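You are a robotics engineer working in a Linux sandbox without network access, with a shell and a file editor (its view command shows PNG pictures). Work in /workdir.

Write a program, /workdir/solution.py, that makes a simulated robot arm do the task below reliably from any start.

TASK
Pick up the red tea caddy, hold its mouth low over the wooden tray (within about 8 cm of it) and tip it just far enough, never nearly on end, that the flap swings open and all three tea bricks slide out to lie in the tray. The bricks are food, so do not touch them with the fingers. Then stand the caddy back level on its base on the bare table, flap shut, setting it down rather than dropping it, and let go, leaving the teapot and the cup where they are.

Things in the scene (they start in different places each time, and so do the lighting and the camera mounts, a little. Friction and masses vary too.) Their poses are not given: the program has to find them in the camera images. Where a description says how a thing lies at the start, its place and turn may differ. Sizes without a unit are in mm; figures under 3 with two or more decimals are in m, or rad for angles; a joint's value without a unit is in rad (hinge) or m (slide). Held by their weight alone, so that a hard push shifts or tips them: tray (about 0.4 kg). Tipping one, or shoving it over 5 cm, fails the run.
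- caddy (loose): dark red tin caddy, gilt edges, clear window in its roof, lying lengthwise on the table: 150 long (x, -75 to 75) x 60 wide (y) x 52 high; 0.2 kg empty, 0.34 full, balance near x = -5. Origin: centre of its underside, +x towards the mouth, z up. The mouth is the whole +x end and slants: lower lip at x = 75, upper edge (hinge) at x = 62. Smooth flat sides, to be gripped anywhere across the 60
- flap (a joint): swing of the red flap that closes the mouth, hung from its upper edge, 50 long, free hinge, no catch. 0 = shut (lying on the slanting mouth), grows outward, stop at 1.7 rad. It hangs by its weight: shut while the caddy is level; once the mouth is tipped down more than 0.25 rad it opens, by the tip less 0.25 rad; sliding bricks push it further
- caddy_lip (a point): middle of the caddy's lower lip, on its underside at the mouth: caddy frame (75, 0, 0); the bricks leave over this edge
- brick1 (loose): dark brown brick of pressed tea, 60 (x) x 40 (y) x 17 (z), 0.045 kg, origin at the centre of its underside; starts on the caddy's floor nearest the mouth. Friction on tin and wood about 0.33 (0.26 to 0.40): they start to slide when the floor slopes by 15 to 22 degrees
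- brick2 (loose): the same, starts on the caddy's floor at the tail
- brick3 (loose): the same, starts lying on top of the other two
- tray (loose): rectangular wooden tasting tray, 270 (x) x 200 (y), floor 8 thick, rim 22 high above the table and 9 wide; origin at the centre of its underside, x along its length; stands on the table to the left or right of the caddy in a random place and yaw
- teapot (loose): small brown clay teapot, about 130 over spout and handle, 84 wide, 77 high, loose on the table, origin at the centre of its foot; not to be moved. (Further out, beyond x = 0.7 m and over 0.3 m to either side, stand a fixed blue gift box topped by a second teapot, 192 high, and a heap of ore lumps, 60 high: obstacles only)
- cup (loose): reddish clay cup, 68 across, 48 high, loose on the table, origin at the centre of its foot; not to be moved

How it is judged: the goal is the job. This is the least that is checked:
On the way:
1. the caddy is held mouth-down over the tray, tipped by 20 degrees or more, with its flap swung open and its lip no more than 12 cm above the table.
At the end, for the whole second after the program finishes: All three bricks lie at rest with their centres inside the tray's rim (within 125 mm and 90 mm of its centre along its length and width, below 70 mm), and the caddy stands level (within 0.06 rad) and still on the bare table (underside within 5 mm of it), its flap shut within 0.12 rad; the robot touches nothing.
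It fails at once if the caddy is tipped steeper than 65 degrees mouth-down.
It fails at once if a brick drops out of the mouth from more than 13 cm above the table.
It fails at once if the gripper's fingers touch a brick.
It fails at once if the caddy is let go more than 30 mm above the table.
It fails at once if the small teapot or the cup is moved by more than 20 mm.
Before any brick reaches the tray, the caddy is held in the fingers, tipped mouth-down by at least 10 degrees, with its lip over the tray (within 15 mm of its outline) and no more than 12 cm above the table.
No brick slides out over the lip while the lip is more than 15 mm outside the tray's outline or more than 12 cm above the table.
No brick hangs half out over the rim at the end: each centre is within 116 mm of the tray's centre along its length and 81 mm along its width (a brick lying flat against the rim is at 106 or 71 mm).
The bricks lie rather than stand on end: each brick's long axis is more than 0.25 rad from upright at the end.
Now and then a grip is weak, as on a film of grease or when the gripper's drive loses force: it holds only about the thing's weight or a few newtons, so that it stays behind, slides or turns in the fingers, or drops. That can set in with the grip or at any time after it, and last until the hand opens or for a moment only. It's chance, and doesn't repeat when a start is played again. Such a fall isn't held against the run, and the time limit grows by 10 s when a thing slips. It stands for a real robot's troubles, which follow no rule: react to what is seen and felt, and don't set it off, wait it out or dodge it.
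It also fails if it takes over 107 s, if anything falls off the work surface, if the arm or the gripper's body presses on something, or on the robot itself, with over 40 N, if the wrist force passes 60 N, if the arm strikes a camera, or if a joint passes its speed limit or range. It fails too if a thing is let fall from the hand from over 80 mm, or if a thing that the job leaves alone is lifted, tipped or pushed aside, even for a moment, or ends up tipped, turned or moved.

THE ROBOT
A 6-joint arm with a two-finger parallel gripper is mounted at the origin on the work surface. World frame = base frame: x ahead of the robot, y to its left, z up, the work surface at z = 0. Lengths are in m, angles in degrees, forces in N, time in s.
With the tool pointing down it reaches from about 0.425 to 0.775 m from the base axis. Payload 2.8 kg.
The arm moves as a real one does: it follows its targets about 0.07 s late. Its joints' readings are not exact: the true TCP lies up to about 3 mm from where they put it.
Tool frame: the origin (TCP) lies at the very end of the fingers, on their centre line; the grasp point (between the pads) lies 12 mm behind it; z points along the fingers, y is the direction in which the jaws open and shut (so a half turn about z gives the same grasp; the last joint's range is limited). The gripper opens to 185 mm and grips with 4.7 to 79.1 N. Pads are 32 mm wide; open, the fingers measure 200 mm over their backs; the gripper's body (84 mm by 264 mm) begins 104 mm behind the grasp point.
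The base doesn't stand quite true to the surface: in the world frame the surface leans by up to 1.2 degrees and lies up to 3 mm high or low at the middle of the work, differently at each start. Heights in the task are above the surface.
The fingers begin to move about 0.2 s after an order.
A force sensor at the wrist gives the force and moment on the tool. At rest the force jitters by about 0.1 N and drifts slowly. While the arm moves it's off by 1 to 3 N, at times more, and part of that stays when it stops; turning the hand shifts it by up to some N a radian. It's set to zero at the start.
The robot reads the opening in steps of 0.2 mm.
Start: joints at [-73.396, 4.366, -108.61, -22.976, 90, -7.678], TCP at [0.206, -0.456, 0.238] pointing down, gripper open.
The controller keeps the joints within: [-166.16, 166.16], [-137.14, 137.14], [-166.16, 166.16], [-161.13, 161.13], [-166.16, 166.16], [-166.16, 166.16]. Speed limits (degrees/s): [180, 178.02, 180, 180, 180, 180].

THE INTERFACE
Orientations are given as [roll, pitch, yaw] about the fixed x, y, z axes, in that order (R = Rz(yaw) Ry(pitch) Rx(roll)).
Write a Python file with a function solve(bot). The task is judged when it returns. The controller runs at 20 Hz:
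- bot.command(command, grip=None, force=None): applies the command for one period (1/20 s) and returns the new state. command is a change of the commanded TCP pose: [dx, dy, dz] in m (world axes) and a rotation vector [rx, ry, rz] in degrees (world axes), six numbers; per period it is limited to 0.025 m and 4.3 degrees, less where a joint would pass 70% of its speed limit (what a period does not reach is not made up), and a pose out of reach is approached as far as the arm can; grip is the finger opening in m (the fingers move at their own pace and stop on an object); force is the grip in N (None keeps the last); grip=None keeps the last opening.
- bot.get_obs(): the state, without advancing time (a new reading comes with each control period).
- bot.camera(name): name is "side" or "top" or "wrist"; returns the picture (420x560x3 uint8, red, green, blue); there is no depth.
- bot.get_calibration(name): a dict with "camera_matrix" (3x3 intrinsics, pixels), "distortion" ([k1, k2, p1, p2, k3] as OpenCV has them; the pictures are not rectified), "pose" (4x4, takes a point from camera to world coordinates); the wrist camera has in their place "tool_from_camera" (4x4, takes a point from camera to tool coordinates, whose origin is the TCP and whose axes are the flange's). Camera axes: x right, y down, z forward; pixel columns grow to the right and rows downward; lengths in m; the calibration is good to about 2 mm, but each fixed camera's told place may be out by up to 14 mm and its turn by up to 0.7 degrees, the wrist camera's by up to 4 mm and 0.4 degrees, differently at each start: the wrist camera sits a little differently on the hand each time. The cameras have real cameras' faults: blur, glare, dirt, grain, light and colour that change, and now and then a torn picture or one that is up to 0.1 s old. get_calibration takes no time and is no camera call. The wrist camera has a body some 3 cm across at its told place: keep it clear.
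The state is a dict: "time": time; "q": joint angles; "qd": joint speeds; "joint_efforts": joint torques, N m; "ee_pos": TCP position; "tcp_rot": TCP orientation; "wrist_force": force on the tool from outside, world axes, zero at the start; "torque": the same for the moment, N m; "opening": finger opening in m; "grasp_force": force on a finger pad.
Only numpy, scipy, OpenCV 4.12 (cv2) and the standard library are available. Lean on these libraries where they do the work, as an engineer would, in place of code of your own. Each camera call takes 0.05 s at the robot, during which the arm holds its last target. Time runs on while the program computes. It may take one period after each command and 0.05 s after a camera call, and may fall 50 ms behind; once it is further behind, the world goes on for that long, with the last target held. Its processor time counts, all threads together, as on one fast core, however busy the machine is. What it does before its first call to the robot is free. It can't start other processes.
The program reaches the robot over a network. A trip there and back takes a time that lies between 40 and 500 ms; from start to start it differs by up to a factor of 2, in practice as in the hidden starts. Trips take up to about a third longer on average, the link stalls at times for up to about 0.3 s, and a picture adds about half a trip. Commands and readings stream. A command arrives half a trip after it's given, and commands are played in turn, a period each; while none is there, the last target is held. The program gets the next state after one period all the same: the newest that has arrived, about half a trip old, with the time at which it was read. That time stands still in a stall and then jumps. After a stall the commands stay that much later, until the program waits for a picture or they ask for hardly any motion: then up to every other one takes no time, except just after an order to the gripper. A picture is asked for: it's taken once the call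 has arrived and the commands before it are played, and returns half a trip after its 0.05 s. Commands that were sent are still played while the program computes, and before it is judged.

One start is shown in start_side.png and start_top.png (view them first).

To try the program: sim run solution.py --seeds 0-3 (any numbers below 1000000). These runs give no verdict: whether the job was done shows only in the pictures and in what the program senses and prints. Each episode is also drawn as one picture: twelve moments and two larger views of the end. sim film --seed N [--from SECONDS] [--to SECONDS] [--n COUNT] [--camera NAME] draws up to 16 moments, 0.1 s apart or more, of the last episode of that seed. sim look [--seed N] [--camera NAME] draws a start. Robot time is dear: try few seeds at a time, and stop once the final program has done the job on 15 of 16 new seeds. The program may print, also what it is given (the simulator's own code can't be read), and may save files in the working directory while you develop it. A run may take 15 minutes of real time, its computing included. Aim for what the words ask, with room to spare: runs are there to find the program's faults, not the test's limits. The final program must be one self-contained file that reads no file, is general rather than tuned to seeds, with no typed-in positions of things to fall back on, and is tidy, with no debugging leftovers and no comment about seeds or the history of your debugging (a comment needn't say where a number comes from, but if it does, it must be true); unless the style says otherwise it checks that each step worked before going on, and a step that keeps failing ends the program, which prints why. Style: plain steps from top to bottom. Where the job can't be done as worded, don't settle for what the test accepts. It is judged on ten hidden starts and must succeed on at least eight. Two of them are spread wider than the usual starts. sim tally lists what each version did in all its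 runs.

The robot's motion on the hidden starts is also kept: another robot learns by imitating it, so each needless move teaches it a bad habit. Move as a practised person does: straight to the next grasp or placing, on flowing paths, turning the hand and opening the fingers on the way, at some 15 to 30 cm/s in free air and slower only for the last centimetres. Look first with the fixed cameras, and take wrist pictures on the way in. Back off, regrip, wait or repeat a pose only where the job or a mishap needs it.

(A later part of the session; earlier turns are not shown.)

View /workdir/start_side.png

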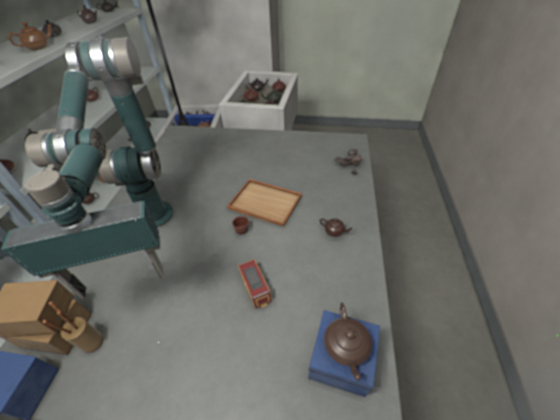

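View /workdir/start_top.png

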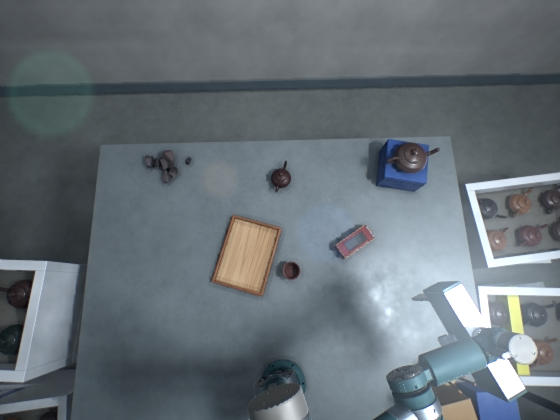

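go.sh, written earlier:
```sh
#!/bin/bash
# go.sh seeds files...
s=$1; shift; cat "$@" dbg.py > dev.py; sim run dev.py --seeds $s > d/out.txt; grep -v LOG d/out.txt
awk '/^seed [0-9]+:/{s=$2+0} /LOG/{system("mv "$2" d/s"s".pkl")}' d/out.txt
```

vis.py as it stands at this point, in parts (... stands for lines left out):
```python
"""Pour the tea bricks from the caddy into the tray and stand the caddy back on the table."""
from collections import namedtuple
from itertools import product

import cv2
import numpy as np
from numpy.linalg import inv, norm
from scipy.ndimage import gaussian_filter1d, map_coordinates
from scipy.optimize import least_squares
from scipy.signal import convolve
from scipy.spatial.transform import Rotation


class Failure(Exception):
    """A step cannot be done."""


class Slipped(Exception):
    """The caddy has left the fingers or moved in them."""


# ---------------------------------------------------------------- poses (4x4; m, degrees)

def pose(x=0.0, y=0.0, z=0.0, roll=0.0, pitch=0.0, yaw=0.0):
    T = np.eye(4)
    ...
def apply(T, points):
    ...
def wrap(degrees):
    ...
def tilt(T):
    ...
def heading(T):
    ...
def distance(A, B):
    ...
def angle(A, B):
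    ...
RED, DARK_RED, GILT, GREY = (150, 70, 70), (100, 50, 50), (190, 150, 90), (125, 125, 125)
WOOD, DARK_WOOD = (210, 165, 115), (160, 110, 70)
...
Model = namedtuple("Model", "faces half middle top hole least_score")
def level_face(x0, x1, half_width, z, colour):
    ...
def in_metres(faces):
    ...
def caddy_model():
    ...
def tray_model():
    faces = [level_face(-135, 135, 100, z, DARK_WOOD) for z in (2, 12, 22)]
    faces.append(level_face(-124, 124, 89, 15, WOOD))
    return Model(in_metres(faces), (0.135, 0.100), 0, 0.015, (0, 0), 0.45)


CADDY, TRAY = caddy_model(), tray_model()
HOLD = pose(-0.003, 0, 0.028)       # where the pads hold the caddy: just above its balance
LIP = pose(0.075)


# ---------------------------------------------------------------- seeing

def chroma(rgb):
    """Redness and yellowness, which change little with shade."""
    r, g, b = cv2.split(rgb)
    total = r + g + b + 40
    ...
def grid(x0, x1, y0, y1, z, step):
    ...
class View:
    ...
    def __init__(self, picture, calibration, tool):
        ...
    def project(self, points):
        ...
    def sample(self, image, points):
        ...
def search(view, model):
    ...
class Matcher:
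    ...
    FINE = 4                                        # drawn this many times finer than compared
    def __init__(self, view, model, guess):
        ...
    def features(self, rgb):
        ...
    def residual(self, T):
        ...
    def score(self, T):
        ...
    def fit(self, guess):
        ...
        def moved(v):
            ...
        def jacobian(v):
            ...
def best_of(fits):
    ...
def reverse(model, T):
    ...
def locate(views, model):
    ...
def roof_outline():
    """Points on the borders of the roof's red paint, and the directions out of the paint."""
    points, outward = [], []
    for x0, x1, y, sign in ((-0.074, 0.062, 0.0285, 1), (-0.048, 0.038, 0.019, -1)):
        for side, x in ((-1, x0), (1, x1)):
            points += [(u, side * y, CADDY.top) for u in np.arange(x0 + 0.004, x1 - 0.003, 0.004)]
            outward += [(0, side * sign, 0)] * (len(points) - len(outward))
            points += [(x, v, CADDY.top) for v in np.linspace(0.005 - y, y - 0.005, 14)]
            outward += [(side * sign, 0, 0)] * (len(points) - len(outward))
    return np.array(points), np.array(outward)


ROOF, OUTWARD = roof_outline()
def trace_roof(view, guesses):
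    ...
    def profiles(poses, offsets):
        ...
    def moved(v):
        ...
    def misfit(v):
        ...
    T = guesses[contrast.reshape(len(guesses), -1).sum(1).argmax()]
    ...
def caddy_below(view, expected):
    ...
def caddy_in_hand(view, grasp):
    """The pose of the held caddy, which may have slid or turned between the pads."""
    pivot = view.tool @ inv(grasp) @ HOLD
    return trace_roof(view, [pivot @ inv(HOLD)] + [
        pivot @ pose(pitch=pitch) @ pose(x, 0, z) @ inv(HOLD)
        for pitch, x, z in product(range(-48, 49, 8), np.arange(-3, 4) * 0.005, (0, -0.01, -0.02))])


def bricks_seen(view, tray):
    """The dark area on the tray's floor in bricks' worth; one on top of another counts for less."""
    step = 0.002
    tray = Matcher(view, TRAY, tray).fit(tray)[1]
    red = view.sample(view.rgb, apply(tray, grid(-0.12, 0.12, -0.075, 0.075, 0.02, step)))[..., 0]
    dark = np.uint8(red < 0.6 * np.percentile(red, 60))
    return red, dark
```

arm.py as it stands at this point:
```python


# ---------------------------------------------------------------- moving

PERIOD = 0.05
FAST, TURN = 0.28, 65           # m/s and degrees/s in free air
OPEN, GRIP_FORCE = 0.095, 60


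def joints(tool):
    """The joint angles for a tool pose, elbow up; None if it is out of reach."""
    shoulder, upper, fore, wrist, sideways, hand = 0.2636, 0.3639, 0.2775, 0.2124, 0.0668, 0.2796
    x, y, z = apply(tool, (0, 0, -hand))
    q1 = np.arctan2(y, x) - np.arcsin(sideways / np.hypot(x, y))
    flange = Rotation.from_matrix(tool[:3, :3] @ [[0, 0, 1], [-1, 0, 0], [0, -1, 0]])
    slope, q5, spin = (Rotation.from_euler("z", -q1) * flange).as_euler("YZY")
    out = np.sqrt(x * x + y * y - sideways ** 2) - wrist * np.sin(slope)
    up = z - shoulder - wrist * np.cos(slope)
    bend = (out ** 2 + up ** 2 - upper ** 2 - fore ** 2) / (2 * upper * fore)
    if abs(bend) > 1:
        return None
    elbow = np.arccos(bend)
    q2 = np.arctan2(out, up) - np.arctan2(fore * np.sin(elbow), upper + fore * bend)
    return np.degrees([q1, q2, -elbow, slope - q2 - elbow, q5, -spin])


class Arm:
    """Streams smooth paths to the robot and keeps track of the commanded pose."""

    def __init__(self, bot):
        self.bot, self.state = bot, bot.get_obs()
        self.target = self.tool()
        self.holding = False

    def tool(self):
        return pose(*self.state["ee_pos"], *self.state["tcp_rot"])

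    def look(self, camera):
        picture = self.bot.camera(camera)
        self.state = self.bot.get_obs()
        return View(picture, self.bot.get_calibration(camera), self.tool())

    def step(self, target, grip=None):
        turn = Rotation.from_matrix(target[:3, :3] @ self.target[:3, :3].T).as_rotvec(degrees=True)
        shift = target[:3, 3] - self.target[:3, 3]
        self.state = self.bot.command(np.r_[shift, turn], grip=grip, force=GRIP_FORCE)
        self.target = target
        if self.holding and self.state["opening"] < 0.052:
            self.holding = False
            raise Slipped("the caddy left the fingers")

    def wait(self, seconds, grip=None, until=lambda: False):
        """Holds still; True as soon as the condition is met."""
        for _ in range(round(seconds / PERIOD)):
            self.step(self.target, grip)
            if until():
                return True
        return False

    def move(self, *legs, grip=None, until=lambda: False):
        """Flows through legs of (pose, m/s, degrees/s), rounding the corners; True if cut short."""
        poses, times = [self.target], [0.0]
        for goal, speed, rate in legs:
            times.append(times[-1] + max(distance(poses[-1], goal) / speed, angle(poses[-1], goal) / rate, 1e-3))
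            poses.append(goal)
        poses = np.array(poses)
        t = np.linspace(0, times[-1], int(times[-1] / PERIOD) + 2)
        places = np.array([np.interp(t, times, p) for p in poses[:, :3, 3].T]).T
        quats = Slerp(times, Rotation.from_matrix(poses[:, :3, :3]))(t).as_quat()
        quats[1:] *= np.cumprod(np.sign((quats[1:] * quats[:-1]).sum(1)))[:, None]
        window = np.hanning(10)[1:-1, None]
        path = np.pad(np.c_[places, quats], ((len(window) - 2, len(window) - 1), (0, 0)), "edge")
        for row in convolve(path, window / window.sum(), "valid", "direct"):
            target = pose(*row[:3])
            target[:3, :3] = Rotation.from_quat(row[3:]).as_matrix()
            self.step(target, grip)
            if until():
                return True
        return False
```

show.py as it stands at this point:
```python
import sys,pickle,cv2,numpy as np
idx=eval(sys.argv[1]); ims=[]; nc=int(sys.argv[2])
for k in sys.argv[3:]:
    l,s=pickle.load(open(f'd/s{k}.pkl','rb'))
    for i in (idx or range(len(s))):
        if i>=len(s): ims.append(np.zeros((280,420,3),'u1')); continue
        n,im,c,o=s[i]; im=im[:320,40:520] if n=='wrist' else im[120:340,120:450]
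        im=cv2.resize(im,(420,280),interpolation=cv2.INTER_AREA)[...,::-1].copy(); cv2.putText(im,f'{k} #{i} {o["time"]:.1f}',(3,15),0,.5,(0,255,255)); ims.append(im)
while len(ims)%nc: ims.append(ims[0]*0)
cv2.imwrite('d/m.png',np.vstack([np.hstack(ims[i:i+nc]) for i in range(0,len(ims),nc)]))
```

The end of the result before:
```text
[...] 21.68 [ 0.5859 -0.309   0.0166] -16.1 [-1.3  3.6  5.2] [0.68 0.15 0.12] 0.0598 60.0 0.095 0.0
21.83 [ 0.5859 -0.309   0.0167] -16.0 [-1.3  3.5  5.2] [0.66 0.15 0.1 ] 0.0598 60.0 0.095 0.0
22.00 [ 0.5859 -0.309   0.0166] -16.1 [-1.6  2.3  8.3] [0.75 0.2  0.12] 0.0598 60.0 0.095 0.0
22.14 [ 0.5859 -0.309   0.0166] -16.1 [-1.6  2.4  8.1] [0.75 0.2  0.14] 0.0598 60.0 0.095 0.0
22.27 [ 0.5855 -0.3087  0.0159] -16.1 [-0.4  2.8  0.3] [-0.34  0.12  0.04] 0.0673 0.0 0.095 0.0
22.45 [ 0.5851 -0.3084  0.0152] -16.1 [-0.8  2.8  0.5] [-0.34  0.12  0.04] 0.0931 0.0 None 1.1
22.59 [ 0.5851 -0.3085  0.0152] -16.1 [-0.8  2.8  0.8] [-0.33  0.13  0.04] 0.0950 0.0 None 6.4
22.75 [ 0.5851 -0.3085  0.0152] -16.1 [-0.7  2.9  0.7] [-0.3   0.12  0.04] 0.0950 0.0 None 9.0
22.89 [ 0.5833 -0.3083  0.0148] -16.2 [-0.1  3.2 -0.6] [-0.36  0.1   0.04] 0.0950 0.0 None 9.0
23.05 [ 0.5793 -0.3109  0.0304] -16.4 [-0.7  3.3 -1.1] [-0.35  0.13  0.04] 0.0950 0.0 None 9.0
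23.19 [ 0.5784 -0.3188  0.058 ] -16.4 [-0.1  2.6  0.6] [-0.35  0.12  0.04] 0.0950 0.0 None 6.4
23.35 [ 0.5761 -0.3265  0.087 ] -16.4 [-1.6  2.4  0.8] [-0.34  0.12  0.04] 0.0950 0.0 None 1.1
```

```bash
cd /workdir; python3 - <<'E'
s=open('vis.py').read()
s=s.replace("((-0.074, 0.062, 0.0285, 1), (-0.048, 0.038, 0.019, -1))","((-0.0738, 0.062, 0.0289, 1), (-0.048, 0.038, 0.019, -1))")
s=s.replace("from scipy.signal import convolve\n","")
s=s.replace('''class Slipped(Exception):
    """The caddy has left the fingers or moved in them."""''','''class Mishap(Exception):
    """The caddy is out of the fingers too soon and lies near `place`."""

    def __init__(self, reason, place):
        super().__init__(reason)
        self.place = place''')
s=s[:s.index("def bricks_seen")]+'''def bricks_seen(view, tray, caddy_on_tray):
    """How much of the tray's floor is covered by something grey or dark, in bricks' worth."""
    step = 0.002
    floor = apply(tray, grid(-0.118, 0.12, -0.078, 0.08, 0.017, step))
    rgb = view.sample(cv2.GaussianBlur(view.rgb, (0, 0), 0.6), floor)
    box = apply(tray @ caddy_on_tray, list(product((-0.08, 0.095), (-0.04, 0.04), (0, 0.055))))
    hidden = np.zeros(view.rgb.shape[:2], np.uint8)
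    cv2.fillConvexPoly(hidden, cv2.convexHull(np.int32(view.project(box))), 1)
    shown = view.sample(hidden, floor) == 0
    warmth, light = chroma(rgb).sum(2), rgb[..., 0] / np.percentile(rgb[shown, 0], 65)
    grey = warmth < max(0.55 * np.percentile(warmth[shown], 65), 0.05)
    covered = np.uint8(shown & ((grey & (light < 0.92)) | (light < 0.3)))
    area = cv2.morphologyEx(covered, cv2.MORPH_OPEN, np.ones((9, 9))).sum() * step ** 2
    eye = np.abs(apply(inv(tray), view.pose[:3, 3]))
    return area / (np.prod(BRICK) / BRICK @ eye / eye[2])
'''
s=s.replace("LIP = pose(0.075)\n","LIP = pose(0.075)\nBRICK = np.array([0.060, 0.040, 0.017])\n")
a=open('arm.py').read()
a=a[:a.index("class Arm")].replace("OPEN, GRIP_FORCE = 0.095, 60","OPEN, SHUT, GRIP_FORCE = 0.092, 0.045, 60\nDOWN = pose(roll=180)")
s+=a+'''def strain(tool):
    """By how many degrees in all a tool pose takes the joints out of their comfortable ranges."""
    q = joints(tool)
    if q is None:
        return 1000
    return np.abs(q - np.clip(q, [-150, -30, -140, -140, 30, -158], [150, 100, -45, 140, 150, 158])).sum()


def coordinates(tool):
    """Position and angles of a tool pose, with the yaw counted so as not to cross the wrist's stop."""
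    x, y, z = tool[:3, 3]
    roll, pitch, yaw = Rotation.from_matrix((tool @ DOWN)[:3, :3]).as_euler("xyz", degrees=True)
    ahead = np.degrees(np.arctan2(y, x))
    return [x, y, z, roll, pitch, ahead + wrap(yaw - ahead)]


class Arm:
    """Streams smooth paths to the robot and keeps track of the commanded pose."""

    def __init__(self, bot):
        self.bot, self.state = bot, bot.get_obs()
        self.start = self.target = self.tool()
        self.grasp = None                   # while the caddy is held: the tool's pose in its frame
        self.upward_forces = deque(maxlen=25)

    def tool(self):
        return pose(*self.state["ee_pos"], *self.state["tcp_rot"])

    def arrived(self):
        return distance(self.tool(), self.target) < 0.005 and np.abs(self.state["qd"]).max() < 1

    def grip_is_weak(self):
        return self.state["grasp_force"] < GRIP_FORCE / 3

    def pressing(self):
        return norm(self.state["wrist_force"]) > 15

    def look(self, camera):
        picture = self.bot.camera(camera)
        self.state = self.bot.get_obs()
        self.check_not_lost()
        return View(picture, self.bot.get_calibration(camera), self.tool())

    def check_not_lost(self):
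        if self.grasp is not None and self.state["opening"] < SHUT + 0.006:
            caddy, self.grasp = self.tool() @ inv(self.grasp), None
            raise Mishap("the caddy slipped out of the fingers", pose(*caddy[:2, 3], yaw=heading(caddy)))

    def step(self, target, grip=None):
        turn = Rotation.from_matrix(target[:3, :3] @ self.target[:3, :3].T).as_rotvec(degrees=True)
        shift = target[:3, 3] - self.target[:3, 3]
        self.state = self.bot.command(np.r_[shift, turn], grip=grip, force=GRIP_FORCE)
        self.target = target
        self.upward_forces.append(self.state["wrist_force"][2])
        self.check_not_lost()

    def wait(self, seconds, grip=None, until=lambda: False):
        """Holds still; True as soon as the condition is met."""
        for _ in range(round(seconds / PERIOD)):
            self.step(self.target, grip)
            if until():
                return True
        return False

    def move(self, *legs, grip=None, until=lambda: False):
        """Flows through legs of (pose, m/s, degrees/s), rounding the corners; True if cut short."""
        poses, times = [self.target], [0.0]
        for goal, speed, rate in legs:
            times.append(times[-1] + max(distance(poses[-1], goal) / speed, angle(poses[-1], goal) / rate, 1e-3))
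            poses.append(goal)
        corners = [coordinates(T) for T in poses]
        path = interp1d(times, corners, axis=0)(np.linspace(0, times[-1], int(times[-1] / PERIOD) + 2))
        window = np.hanning(10)[1:-1]
        recent = deque([path[0]] * len(window), len(window))

        def advance(point):
            recent.append(point)
            self.step(pose(*np.average(recent, axis=0, weights=window)) @ DOWN, grip)

        try:
            for point in path[1:]:
                advance(point)
                if until():
                    return True
            return False
        finally:
            for _ in window[1:]:
                advance(recent[-1])

    def travel(self, goal):
        """Takes the empty hand to a pose, opening it and bending the path round the arm's base."""
        legs = []
        if self.target[2, 3] < CARRY_HEIGHT:
            legs.append((pose(z=CARRY_HEIGHT - self.target[2, 3]) @ self.target, FAST, TURN))
        line = np.linspace(coordinates(self.target), coordinates(goal), 21)
        radii = norm(line[:, :2], axis=1)
        if radii.min() < min(0.44, radii[0], radii[-1]):
            via = line[radii.argmin()]
            via[:2] *= min(0.44, radii[0], radii[-1]) / radii.min()
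            legs.append((pose(*via) @ DOWN, FAST, TURN))
        self.move(*legs, (goal, FAST, TURN), grip=OPEN)
        self.wait(0.1)


# ---------------------------------------------------------------- planning

CARRY_HEIGHT = 0.11             # of the caddy's underside: clears the teapot and the cup

# Stages of the pour: the lip's place ahead of the tray's centre, its height, and the tip.
ARRIVE = (-0.030, 0.100, 4)
READY = (-0.030, 0.072, 11)
LOWERED = (-0.030, 0.052, 18)
TIPPED = (-0.045, 0.048, 30)
DRAWN_BACK = (-0.095, 0.058, 32)
STEEPER = (-0.100, 0.068, 42)
LEAVE = (-0.050, 0.100, 8)


def lip_at(site, stage):
    """The caddy's pose at a stage of the pour; site is the tray's centre, with x the way to pour."""
    ahead, height, tip = stage
    return site @ pose(ahead, 0, height, pitch=tip) @ inv(LIP)


def hover(tool):
    """The pose on the way in to a grasp from which the wrist camera sees the whole caddy."""
    return tool @ pose(x=-0.012, z=-0.13)


def intrusion(tool):
    """How far the gripper's body reaches into the far corners, where the gift box may stand."""
    x, y, z = apply(tool, list(product((-0.042, 0.042), (-0.132, 0.132), [-0.116]))).T
    return max(0, np.min([x - 0.7, np.abs(y) - 0.3, 0.192 - z], axis=0).max())


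def plan(caddy, tray, home):
    """The grasp and the way to pour that suit the arm best.

    The hand leans towards the caddy's tail, so that it leans less the other way while pouring,
    and the bricks run along the tray's length if the arm's reach allows.
    """
    options = []
    for lean, flip in product((12, 20, 4, -4), (0, 180)):
        grasp = HOLD @ pose(pitch=-lean) @ pose(yaw=flip) @ DOWN @ pose(z=0.012)
        pick, place = caddy @ grasp, home @ grasp
        cost = (strain(pick) + strain(hover(pick)) + strain(place) + 100 * intrusion(place)
                + 0.1 * abs(lean - 12) + 0.1 * flip)
        for end, skew in product((0, 180), (0, -20, 20, -40, 40)):
            site = tray @ pose(yaw=end + skew)
            total = cost + 0.3 * abs(skew) + 0.02 * angle(site, caddy)
            if all(total < other for other, _, _ in options):
                total += sum(strain(lip_at(site, stage) @ grasp) for stage in (ARRIVE, TIPPED, STEEPER, LEAVE))
                options.append((total, grasp, site))
    cost, grasp, site = min(options, key=lambda option: option[0])
    if cost >= 1000:
        raise Failure("the caddy or the tray is out of reach")
    return grasp, site


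# ---------------------------------------------------------------- the steps

def survey(arm, *models):
    """The things' poses as the fixed cameras see them, and the side view."""
    for _ in range(3):
        views = [arm.look("top"), arm.look("side")]
        poses = [locate(views, model) for model in models]
        if all(T is not None for T in poses):
            return *poses, views[1]
    raise Failure("the fixed cameras do not show the tray, or the caddy on its base")


def inspect(arm, expected, grasp):
    """Goes to just above the caddy and measures its pose with the wrist camera."""
    for lost in (False, True):
        if lost:
            arm.travel(arm.start)
            expected, _ = survey(arm, CADDY)
        arm.travel(hover(expected @ grasp))
        for _ in range(3):
            caddy = caddy_below(arm.look("wrist"), expected)
            if caddy is not None:
                return caddy
    raise Failure("the wrist camera does not show the caddy")


def levelled(caddy):
    """The caddy's pose without the small tilt that is only an error of measurement."""
    return pose(*apply(caddy, (0, 0, CADDY.top)), yaw=heading(caddy)) @ pose(z=-CADDY.top)


def stands_on_table(caddy, home, tray):
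    outline = apply(inv(tray) @ caddy, grid(-0.075, 0.076, -0.03, 0.031, 0, 0.015))
    off_tray = not (np.abs(outline[..., :2]) < TRAY.half).all(2).any()
    return tilt(caddy) < 7 and abs(caddy[2, 3] - home[2, 3]) < 0.008 and (off_tray or distance(caddy, home) < 0.02)


def release(arm):
    arm.grasp = None
    if not arm.wait(3, grip=OPEN, until=lambda: arm.state["opening"] > 0.064):
        raise Failure("the fingers do not open")


def take(arm, caddy, grasp):
    """Goes down over the caddy and grips it."""
    tool = caddy @ grasp
    if arm.move((tool @ pose(z=-0.06), 0.2, TURN), (tool, 0.11, TURN), until=arm.pressing):
        raise Mishap("the fingers met something on the way down", caddy)
    firm = arm.wait(2, grip=SHUT, until=lambda: not arm.grip_is_weak() and arm.state["opening"] < 0.063)
    if not firm or arm.state["opening"] < 0.055:
        release(arm)
        raise Mishap("the grip is not firm", caddy)
    arm.grasp = grasp


def has_shifted(arm):
    """Measures how the caddy sits in the fingers; True if it has clearly slid or turned."""
    before, measured = arm.grasp, []
    for _ in range(3):
        view = arm.look("wrist")
        caddy = caddy_in_hand(view, before)
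        if caddy is None:
            continue
        expected = view.tool @ inv(before)
        change = max(distance(caddy @ HOLD, expected @ HOLD) / 0.009, angle(caddy, expected) / 8)
        if change < 0.5:
            return False
        measured.append(inv(caddy) @ view.tool)
        if len(measured) == 2:
            arm.grasp = measured[-1]
            return change > 1
    print("The caddy is felt in the fingers but not seen clearly; taking it to be unmoved.")
    return False


def set_down(arm, home, *legs):
    """Carries the caddy on through the legs to its place, lowers it until the table bears it, and lets go."""
    tool = home @ arm.grasp
    if norm((tool - arm.target)[:2, 3]) > 0.03:
        legs += ((pose(z=CARRY_HEIGHT) @ tool, FAST, TURN),)
    arm.move(*legs, (pose(z=0.012) @ tool, 0.2, TURN), (pose(z=-0.001) @ tool, 0.035, TURN), until=arm.pressing)
    if distance(arm.target, tool) > 0.025:
        raise Failure("something is in the way of setting the caddy down")
    hanging = np.median(arm.upward_forces)

    def borne():
        return min(list(arm.upward_forces)[-2:]) > hanging + 2.5

    while not arm.wait(0.8, until=borne):
        if arm.target[2, 3] < tool[2, 3] - 0.011:
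            raise Failure("the table is not felt under the caddy")
        arm.step(pose(z=-0.002) @ arm.target)
    release(arm)


def bring_to_tray(arm, site, home):
    """Lifts the caddy and brings its mouth low over the tray; puts it back if the grip is giving way."""
    lifted = pose(z=CARRY_HEIGHT + home[2, 3] - (arm.target @ inv(arm.grasp))[2, 3]) @ arm.target
    weak = arm.move((lifted, 0.2, TURN), (lip_at(site, ARRIVE) @ arm.grasp, FAST, TURN),
                    (lip_at(site, READY) @ arm.grasp, 0.15, 35), until=arm.grip_is_weak)
    if has_shifted(arm) or weak or arm.grip_is_weak():
        set_down(arm, home, level_off(arm))
        raise Mishap("the grip gave way", home)


def level_off(arm):
    """The leg that brings the held caddy level, at carrying height, where it is."""
    caddy = arm.target @ inv(arm.grasp)
    return pose(*caddy[:2, 3], CARRY_HEIGHT, yaw=heading(caddy)) @ arm.grasp, 0.15, 50


def pour(arm, site, home, count_bricks):
    """Tips the caddy and draws it back from under the bricks; returns how many are seen in the tray."""
    count = 0
    for stages in ((LOWERED, TIPPED, DRAWN_BACK), (STEEPER,)):
        arm.move(*[(lip_at(site, stage) @ arm.grasp, 0.06, 18) for stage in stages])
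        shifted = has_shifted(arm)
        count = count_bricks(arm.target @ inv(arm.grasp))
        if count > ALL_BRICKS:
            break
        if shifted:
            set_down(arm, home, level_off(arm))
            raise Mishap("the caddy turned in the fingers while pouring", home)
    return count


ALL_BRICKS = 2.4                # bricks' worth of cover that two bricks cannot make
PILED_BRICKS = 1.5              # the least that three bricks make, lying on one another
ATTEMPTS = 4


def do_job(arm):
    # 1. Find the caddy and the tray with the fixed cameras.
    caddy, tray, side = survey(arm, CADDY, TRAY)
    tray_from_side = Matcher(side, TRAY, tray).fit(tray)[1]

    def count_bricks(caddy):
        return bricks_seen(arm.look("side"), tray_from_side, inv(tray) @ caddy)

    # 2. Go to the caddy and measure it closely. Its place is bare table, so it goes back there.
    grasp, site = plan(caddy, tray, caddy)
    home = caddy = levelled(inspect(arm, caddy, grasp))

    emptied = False
    for _ in range(ATTEMPTS):
        try:
            # 3. Grip it.
            take(arm, caddy, grasp)
            if emptied:
                away = (pose(z=CARRY_HEIGHT) @ arm.target, 0.2, TURN)
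            else:
                # 4. Carry it to the tray and pour.
                bring_to_tray(arm, site, home)
                emptied = pour(arm, site, home, count_bricks) > PILED_BRICKS
                away = (lip_at(site, LEAVE) @ arm.grasp, 0.15, 50)
            # 5. Stand it back.
            set_down(arm, home, away)
            caddy = home
        except Mishap as mishap:
            print(f"At {arm.state['time']:.1f} s {mishap}.")
            caddy = mishap.place

        # 6. Draw the hand back and see how the caddy stands; take it again if the job is not done.
        caddy = inspect(arm, caddy, grasp)
        if stands_on_table(caddy, home, tray):
            if emptied:
                return
            caddy = levelled(caddy)
        elif not emptied:
            emptied = count_bricks(caddy) > ALL_BRICKS
        grasp, site = plan(caddy, tray, home)
    raise Failure("the caddy does not stand on the table" if emptied else "the bricks are not all in the tray")


def solve(bot):
    cv2.setNumThreads(1)
    try:
        do_job(Arm(bot))
        print("Done: the bricks are in the tray and the caddy stands on the table.")
    except Failure as failure:
        print(f"Stopped: {failure}.")
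'''
s=s.replace("from collections import namedtuple","from collections import deque, namedtuple").replace("from scipy.ndimage","from scipy.interpolate import interp1d\nfrom scipy.ndimage")
s=s.replace('''    def arrived(self):
        return distance(self.tool(), self.target) < 0.005 and np.abs(self.state["qd"]).max() < 1

''','')
open('solution.py','w').write(s)
E
cat > t5.py <<'E'
from solution import *
import pickle,time,collections
G=pose(-.003,0,.027,pitch=-16)@pose(roll=180)@pose(z=.012)
for k in range(4):
    l,s=pickle.load(open(f'd/s{k}.pkl','rb')); V=[View(im,c,pose(*o['ee_pos'],*o['tcp_rot'])) for n,im,c,o in s]
    T=locate(V[:2],TRAY); Ts=Matcher(V[1],TRAY,T).fit(T); print(Ts[0],[round(bricks_seen(V[i],Ts[1],inv(T)@V[7].tool@inv(G)),2) for i in (1,7,10)])
rng=np.random.default_rng(0); cnt=collections.Counter(); Q=[]; t=time.time()
for i in range(300):
    sg=rng.choice([-1,1]); C=pose(rng.uniform(.44,.69),sg*rng.uniform(.12,.38),yaw=rng.uniform(-100,100)); T=pose(rng.uniform(.46,.70),-sg*rng.uniform(.09,.38),yaw=rng.uniform(-35,35))
    g,site=plan(C,T,C); cnt[(round(np.degrees(np.arcsin(g[0,2]))),g[0,0]>0,round(abs(wrap(heading(site)-heading(T)))))]+=1
    Q+=[joints(x) for x in [C@g,hover(C@g),pose(z=.11)@C@g]+[lip_at(site,s)@g for s in (ARRIVE,READY,LOWERED,TIPPED,DRAWN_BACK,STEEPER,LEAVE)]]
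print(cnt,(time.time()-t)/300,sum(q is None for q in Q)); Q=[q for q in Q if q is not None]; print(np.min(Q,0),np.max(Q,0))
E
OMP_NUM_THREADS=1 python3 t5.py
```

```text
0.9648924576038446 [np.float64(0.0), np.float64(1.44), np.float64(1.31)]
0.9592545931448186 [np.float64(0.0), np.float64(1.46), np.float64(1.5)]
0.9779359253816315 [np.float64(0.0), np.float64(1.98), np.float64(1.98)]
0.8924220658556757 [np.float64(0.0), np.float64(1.42), np.float64(1.34)]
Counter({(12, np.True_, 0): 222, (4, np.True_, 0): 32, (20, np.True_, 0): 17, (12, np.True_, 180): 15, (-4, np.True_, 0): 7, (4, np.True_, 180): 4, (20, np.True_, 180): 1, (4, np.True_, 40): 1, (-4, np.True_, 180): 1}) 0.0071144620577494305 0
[ -57.15745419   -1.47929438 -145.40781998 -117.40990656   55.3671702
 -158.05200011] [ 41.98876885  59.96673479 -40.85662573  35.994401   127.87492386
 158.38776726]
```

```bash
cd /workdir; python3 - <<'E'
s=open('solution.py').read()
s=s.replace('''    grey = warmth < max(0.55 * np.percentile(warmth[shown], 65), 0.05)
''','''    greyest, wood = np.percentile(warmth[shown], (3, 65))
    grey = warmth < np.clip(0.4 * greyest + 0.6 * wood, 0.05, max(0.75 * wood, 0.05))
''')
s=s.replace("0.3 * abs(skew) + 0.02 * angle(site, caddy)","0.3 * abs(skew) + 0.02 * (angle(site, caddy) + abs(heading(site)))")
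s=s.replace('''                total += sum(strain(lip_at(site, stage) @ grasp) for stage in (ARRIVE, TIPPED, STEEPER, LEAVE))
''','''                tools = [lip_at(site, stage) @ grasp for stage in (ARRIVE, TIPPED, STEEPER, LEAVE)]
                total += sum(strain(tool) + 100 * intrusion(tool) for tool in tools)
''')
open('solution.py','w').write(s)
E
OMP_NUM_THREADS=1 python3 t5.py
cat > trace.py <<'E'

def _tr(n,f):
    g=globals()[n]
    def w(*a,**k):
        r=g(*a,**k); print(' ',n,f(r,*a)); return r
    globals()[n]=w
def _d(D): return None if D is None else ((D[:3,3]*1000).round(1).tolist(),Rotation.from_matrix(D[:3,:3]).as_euler('xyz',degrees=True).round(1).tolist())
_tr('bricks_seen',lambda r,*a:round(r,2)); _tr('caddy_below',lambda r,*a:_d(r))
_tr('caddy_in_hand',lambda r,v,g:None if r is None else _d(inv(v.tool@inv(g)@HOLD)@r@HOLD))
_tr('plan',lambda r,*a:(round(np.degrees(np.arcsin(r[0][0,2]))),_d(r[1])))
E
./go.sh 4-9 solution.py trace.py; python3 show.py '[2,3,4,5]' 4 4 5 6 7 8 9
```

View /workdir/d/m.png

```text
0.9648924576038446 [np.float64(0.0), np.float64(1.51), np.float64(1.4)]
0.9592545931448186 [np.float64(0.0), np.float64(1.51), np.float64(1.68)]
0.9779359253816315 [np.float64(0.0), np.float64(2.05), np.float64(2.04)]
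0.8924220658556757 [np.float64(0.0), np.float64(1.6), np.float64(1.48)]
Counter({(12, np.True_, 0): 238, (4, np.True_, 0): 36, (20, np.True_, 0): 17, (-4, np.True_, 0): 8, (4, np.True_, 40): 1}) 0.007299479643503825 0
[ -57.15745419   -1.47929438 -145.40781998 -117.2337845    55.3671702
 -145.28465543] [ 41.98876885  59.81593635 -40.85662573  35.994401   117.47942804
 135.45344818]
seed 4: ran (57.8 s, 1.12 s of it while the program computed)
  peaks (forces smoothed over 0.04 s; joint_speed as a share of its limit): {'wrist_N': 8.28, 'joint_speed': 0.48}
  printed:
      plan (4, ([513.3, -137.9, 0.0], [0.0, 0.0, -13.6]))
      caddy_below ([609.0, 205.2, 0.7], [0.3, -1.6, -72.9])
      caddy_in_hand ([0.4, -1.4, -0.8], [-3.7, -1.1, 0.2])
      caddy_in_hand ([0.5, -0.3, -2.0], [-0.4, -1.6, 0.2])
      bricks_seen 1.32
      caddy_in_hand ([0.5, -0.5, -1.9], [-0.9, -1.4, 0.2])
      bricks_seen 1.47
      caddy_below ([609.7, 206.1, 2.0], [-0.6, -2.4, -72.7])
      plan (4, ([513.3, -137.9, 0.0], [0.0, 0.0, -13.6]))
      caddy_in_hand ([1.1, -0.7, -2.6], [-1.9, -0.3, -0.1])
      caddy_in_hand ([2.0, 0.3, -3.0], [0.9, -2.1, 0.0])
      bricks_seen 1.54
      caddy_in_hand ([1.9, 0.6, -3.1], [1.6, -1.9, -0.0])
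      bricks_seen 1.43
      caddy_below ([611.0, 204.5, 1.4], [-0.7, -0.6, -72.8])
      plan (4, ([513.3, -137.9, 0.0], [0.0, 0.0, -13.6]))
      caddy_in_hand ([0.6, -1.3, -2.1], [-3.5, -1.8, 0.1])
      caddy_in_hand ([0.4, -0.3, -2.8], [-0.7, -1.7, 0.1])
      bricks_seen 1.52
      caddy_in_hand ([0.1, -0.6, -2.7], [-1.5, -1.3, 0.1])
      bricks_seen 1.52
      caddy_below ([608.9, 207.6, 0.9], [-0.3, -1.3, -72.7])
    Done: the bricks are in the tray and the caddy stands on the table.
seed 5: ran (84.8 s, 1.21 s of it while the program computed)
  peaks (forces smoothed over 0.04 s; joint_speed as a share of its limit): {'wrist_N': 19.87, 'joint_speed': 0.41}
  printed:
      plan (12, ([607.3, 263.5, 0.0], [0.0, 0.0, -19.1]))
      caddy_below ([482.4, -299.8, -6.8], [-1.6, -0.7, -21.8])
      caddy_in_hand ([-0.3, -2.2, 1.0], [-1.8, -0.3, -0.1])
      caddy_in_hand ([-0.4, -2.0, 1.4], [-1.9, 0.4, -0.1])
      bricks_seen 1.32
      caddy_in_hand ([-0.3, -2.0, 1.2], [-1.8, 0.2, -0.1])
      bricks_seen 1.35
      caddy_below ([482.6, -303.1, -6.0], [-0.4, -0.9, -22.0])
      plan (12, ([607.3, 263.5, 0.0], [0.0, 0.0, -19.1]))
      caddy_in_hand ([-0.1, -2.1, 0.1], [-1.4, 0.2, -0.1])
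      caddy_in_hand ([-0.0, -2.3, 0.1], [-2.1, -0.0, 0.0])
      bricks_seen 1.29
      caddy_in_hand ([-0.0, -2.1, 0.1], [-1.6, -0.0, 0.0])
      bricks_seen 1.31
      caddy_below ([482.2, -303.2, -6.3], [-1.6, -0.7, -21.9])
      plan (12, ([607.3, 263.5, 0.0], [0.0, 0.0, -19.1]))
      caddy_in_hand ([0.3, -2.0, 0.5], [-1.0, 0.1, 0.1])
      caddy_in_hand ([0.1, -1.6, 0.9], [-0.3, 0.1, 0.1])
      bricks_seen 1.28
      caddy_in_hand ([0.2, -1.7, 0.7], [-0.6, -0.0, 0.1])
      bricks_seen 1.33
      caddy_below ([481.5, -304.6, -6.2], [-1.6, -1.1, -21.9])
      plan (12, ([607.3, 263.5, 0.0], [0.0, 0.0, -19.1]))
      caddy_in_hand ([0.2, -1.6, 0.6], [-0.3, 0.5, -0.1])
      caddy_in_hand ([0.2, -1.5, 0.7], [-0.1, 0.1, -0.1])
      bricks_seen 1.28
      caddy_in_hand ([0.3, -1.7, 0.3], [-0.5, -0.3, -0.0])
      bricks_seen 1.33
      caddy_below ([481.3, -304.2, -6.1], [-1.4, -0.5, -22.0])
      plan (12, ([607.3, 263.5, 0.0], [0.0, 0.0, -19.1]))
    Stopped: the bricks are not all in the tray.
seed 6: ran (74.62 s, 1.27 s of it while the program computed)
  peaks (forces smoothed over 0.04 s; joint_speed as a share of its limit): {'wrist_N': 18.95, 'joint_speed': 0.54}
  printed:
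      plan (12, ([668.1, -152.6, 0.0], [0.0, 0.0, -7.0]))
      caddy_below ([481.0, 309.7, 9.2], [-2.4, -0.7, 10.3])
      caddy_in_hand ([0.1, -1.1, -0.4], [1.4, 0.1, 0.2])
      caddy_in_hand ([-0.2, -1.6, -0.6], [-0.2, 0.3, 0.2])
      bricks_seen 1.19
      caddy_in_hand ([-0.1, -1.8, -0.3], [-0.7, -0.4, 0.5])
      bricks_seen 1.2
      caddy_below ([481.2, 311.3, 8.0], [-0.4, -0.3, 10.6])
      plan (12, ([668.1, -152.6, 0.0], [0.0, 0.0, -7.0]))
      caddy_in_hand ([0.9, -1.7, 1.2], [-0.6, 0.5, 0.2])
      caddy_in_hand ([1.1, -1.9, 0.6], [-0.9, -0.6, 0.3])
      bricks_seen 1.15
      caddy_in_hand ([2.0, -0.7, 0.5], [2.2, -3.2, 0.4])
      bricks_seen 1.2
      caddy_below ([481.6, 309.9, 9.6], [-1.2, 0.5, 10.5])
      plan (12, ([668.1, -152.6, 0.0], [0.0, 0.0, -7.0]))
      caddy_in_hand ([0.7, -1.5, -0.4], [0.5, 0.6, 0.3])
      caddy_in_hand ([0.4, -1.6, -0.4], [-0.3, 1.0, 0.1])
      bricks_seen 1.16
      caddy_in_hand ([0.5, -1.6, -1.0], [-0.4, 0.3, 0.3])
      bricks_seen 1.19
      caddy_below ([480.6, 310.9, 8.6], [-0.3, 0.5, 10.5])
      plan (12, ([668.1, -152.6, 0.0], [0.0, 0.0, -7.0]))
      caddy_in_hand ([0.9, -1.5, 0.5], [0.2, 0.5, 0.2])
      caddy_in_hand ([1.0, -1.7, 0.1], [-0.5, -0.2, 0.1])
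      bricks_seen 1.14
      caddy_in_hand ([1.8, -2.2, 0.2], [-2.0, -2.2, 0.3])
      bricks_seen 1.17
      caddy_below ([482.3, 309.1, 8.8], [-0.8, 0.8, 10.4])
      plan (12, ([668.1, -152.6, 0.0], [0.0, 0.0, -7.0]))
    Stopped: the bricks are not all in the tray.
seed 7: ran (69.41 s, 1.39 s of it while the program computed)
  peaks (forces smoothed over 0.04 s; joint_speed as a share of its limit): {'wrist_N': 19.69, 'joint_speed': 0.58}
  printed:
      plan (12, ([591.8, 280.7, 0.0], [0.0, 0.0, 13.6]))
      caddy_below ([598.7, -153.6, -0.5], [1.0, -0.7, -48.9])
      caddy_in_hand ([-0.6, 1.0, 0.4], [1.5, -0.9, 0.0])
      caddy_in_hand ([0.2, -2.4, 1.6], [-8.5, -3.2, 0.4])
      caddy_in_hand ([0.1, -2.1, 1.4], [-7.7, -2.8, 0.4])
      bricks_seen 1.32
    At 16.6 s the caddy turned in the fingers while pouring.
      caddy_below ([599.6, -148.7, -1.2], [0.3, 1.0, -48.6])
      plan (12, ([591.8, 280.7, 0.0], [0.0, 0.0, 13.6]))
      caddy_in_hand ([0.5, 0.6, 1.4], [0.5, -0.1, 0.1])
      caddy_in_hand ([0.9, 0.2, 1.1], [-0.6, -1.5, 0.2])
      bricks_seen 1.27
      caddy_in_hand ([1.1, 0.3, 0.4], [-0.3, -1.8, 0.1])
      bricks_seen 1.37
      caddy_below ([599.0, -155.2, -0.2], [0.0, -0.4, -48.8])
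      plan (12, ([591.8, 280.7, 0.0], [0.0, 0.0, 13.6]))
      caddy_in_hand ([0.2, 0.8, -0.1], [1.0, -0.7, 0.0])
      caddy_in_hand ([-0.1, 1.3, 0.5], [2.3, -0.7, 0.0])
      bricks_seen 1.27
      caddy_in_hand ([0.1, 0.2, 0.2], [-0.5, -1.1, 0.1])
      bricks_seen 1.41
      caddy_below ([599.0, -154.1, -0.7], [1.3, -0.8, -48.9])
      plan (12, ([591.8, 280.7, 0.0], [0.0, 0.0, 13.6]))
      caddy_in_hand ([0.7, 0.8, 0.6], [1.0, -0.8, 0.1])
      caddy_in_hand ([1.3, -0.4, 0.6], [-2.3, -2.6, 0.2])
      bricks_seen 1.3
      caddy_in_hand ([1.4, 0.8, 0.2], [1.2, -2.9, 0.1])
      bricks_seen 1.4
      caddy_below ([599.5, -155.4, -0.6], [0.1, -0.6, -48.8])
      plan (12, ([591.8, 280.7, 0.0], [0.0, 0.0, 13.6]))
    Stopped: the bricks are not all in the tray.
seed 8: ran (25.82 s, 0.67 s of it while the program computed)
  peaks (forces smoothed over 0.04 s; joint_speed as a share of its limit): {'wrist_N': 17.79, 'joint_speed': 0.51}
  printed:
      plan (12, ([612.2, -244.2, 0.0], [0.0, 0.0, -5.6]))
      caddy_below ([554.8, 223.3, 0.8], [0.5, -0.4, 30.4])
      caddy_in_hand ([-0.2, 0.9, 0.4], [-0.1, -0.6, -0.1])
      caddy_in_hand ([-0.2, 1.4, 0.3], [1.5, -0.2, -0.2])
      bricks_seen 1.71
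      caddy_in_hand ([-0.1, 1.3, 0.3], [1.5, -0.2, -0.2])
      bricks_seen 1.7
      caddy_below ([556.9, 222.2, 1.3], [-1.4, -0.6, 30.3])
    Done: the bricks are in the tray and the caddy stands on the table.
seed 9: ran (23.83 s, 0.57 s of it while the program computed)
  peaks (forces smoothed over 0.04 s; joint_speed as a share of its limit): {'wrist_N': 16.95, 'joint_speed': 0.55}
  printed:
      plan (12, ([532.3, 293.0, 0.0], [0.0, 0.0, 16.4]))
      caddy_below ([623.3, -189.5, 2.2], [-1.2, -0.7, 27.7])
      caddy_in_hand ([-0.5, -2.2, 0.2], [-0.9, 0.2, 0.1])
      caddy_in_hand ([-0.6, -2.2, 0.2], [-1.0, -0.1, 0.0])
      bricks_seen 1.75
      caddy_in_hand ([-0.5, -2.4, 0.0], [-1.5, -0.3, 0.0])
      bricks_seen 1.74
      caddy_below ([624.6, -193.5, 0.9], [-1.0, 0.8, 27.7])
    Done: the bricks are in the tray and the caddy stands on the table.
seed 4 drawn, picture: /workdir/pics/film_16_4.png
seed 5 drawn, picture: /workdir/pics/film_16_5.png
seed 6 drawn, picture: /workdir/pics/film_16_6.png
seed 7 drawn, picture: /workdir/pics/film_16_7.png
seed 8 drawn, picture: /workdir/pics/film_16_8.png
seed 9 drawn, picture: /workdir/pics/film_16_9.png
6 run
```

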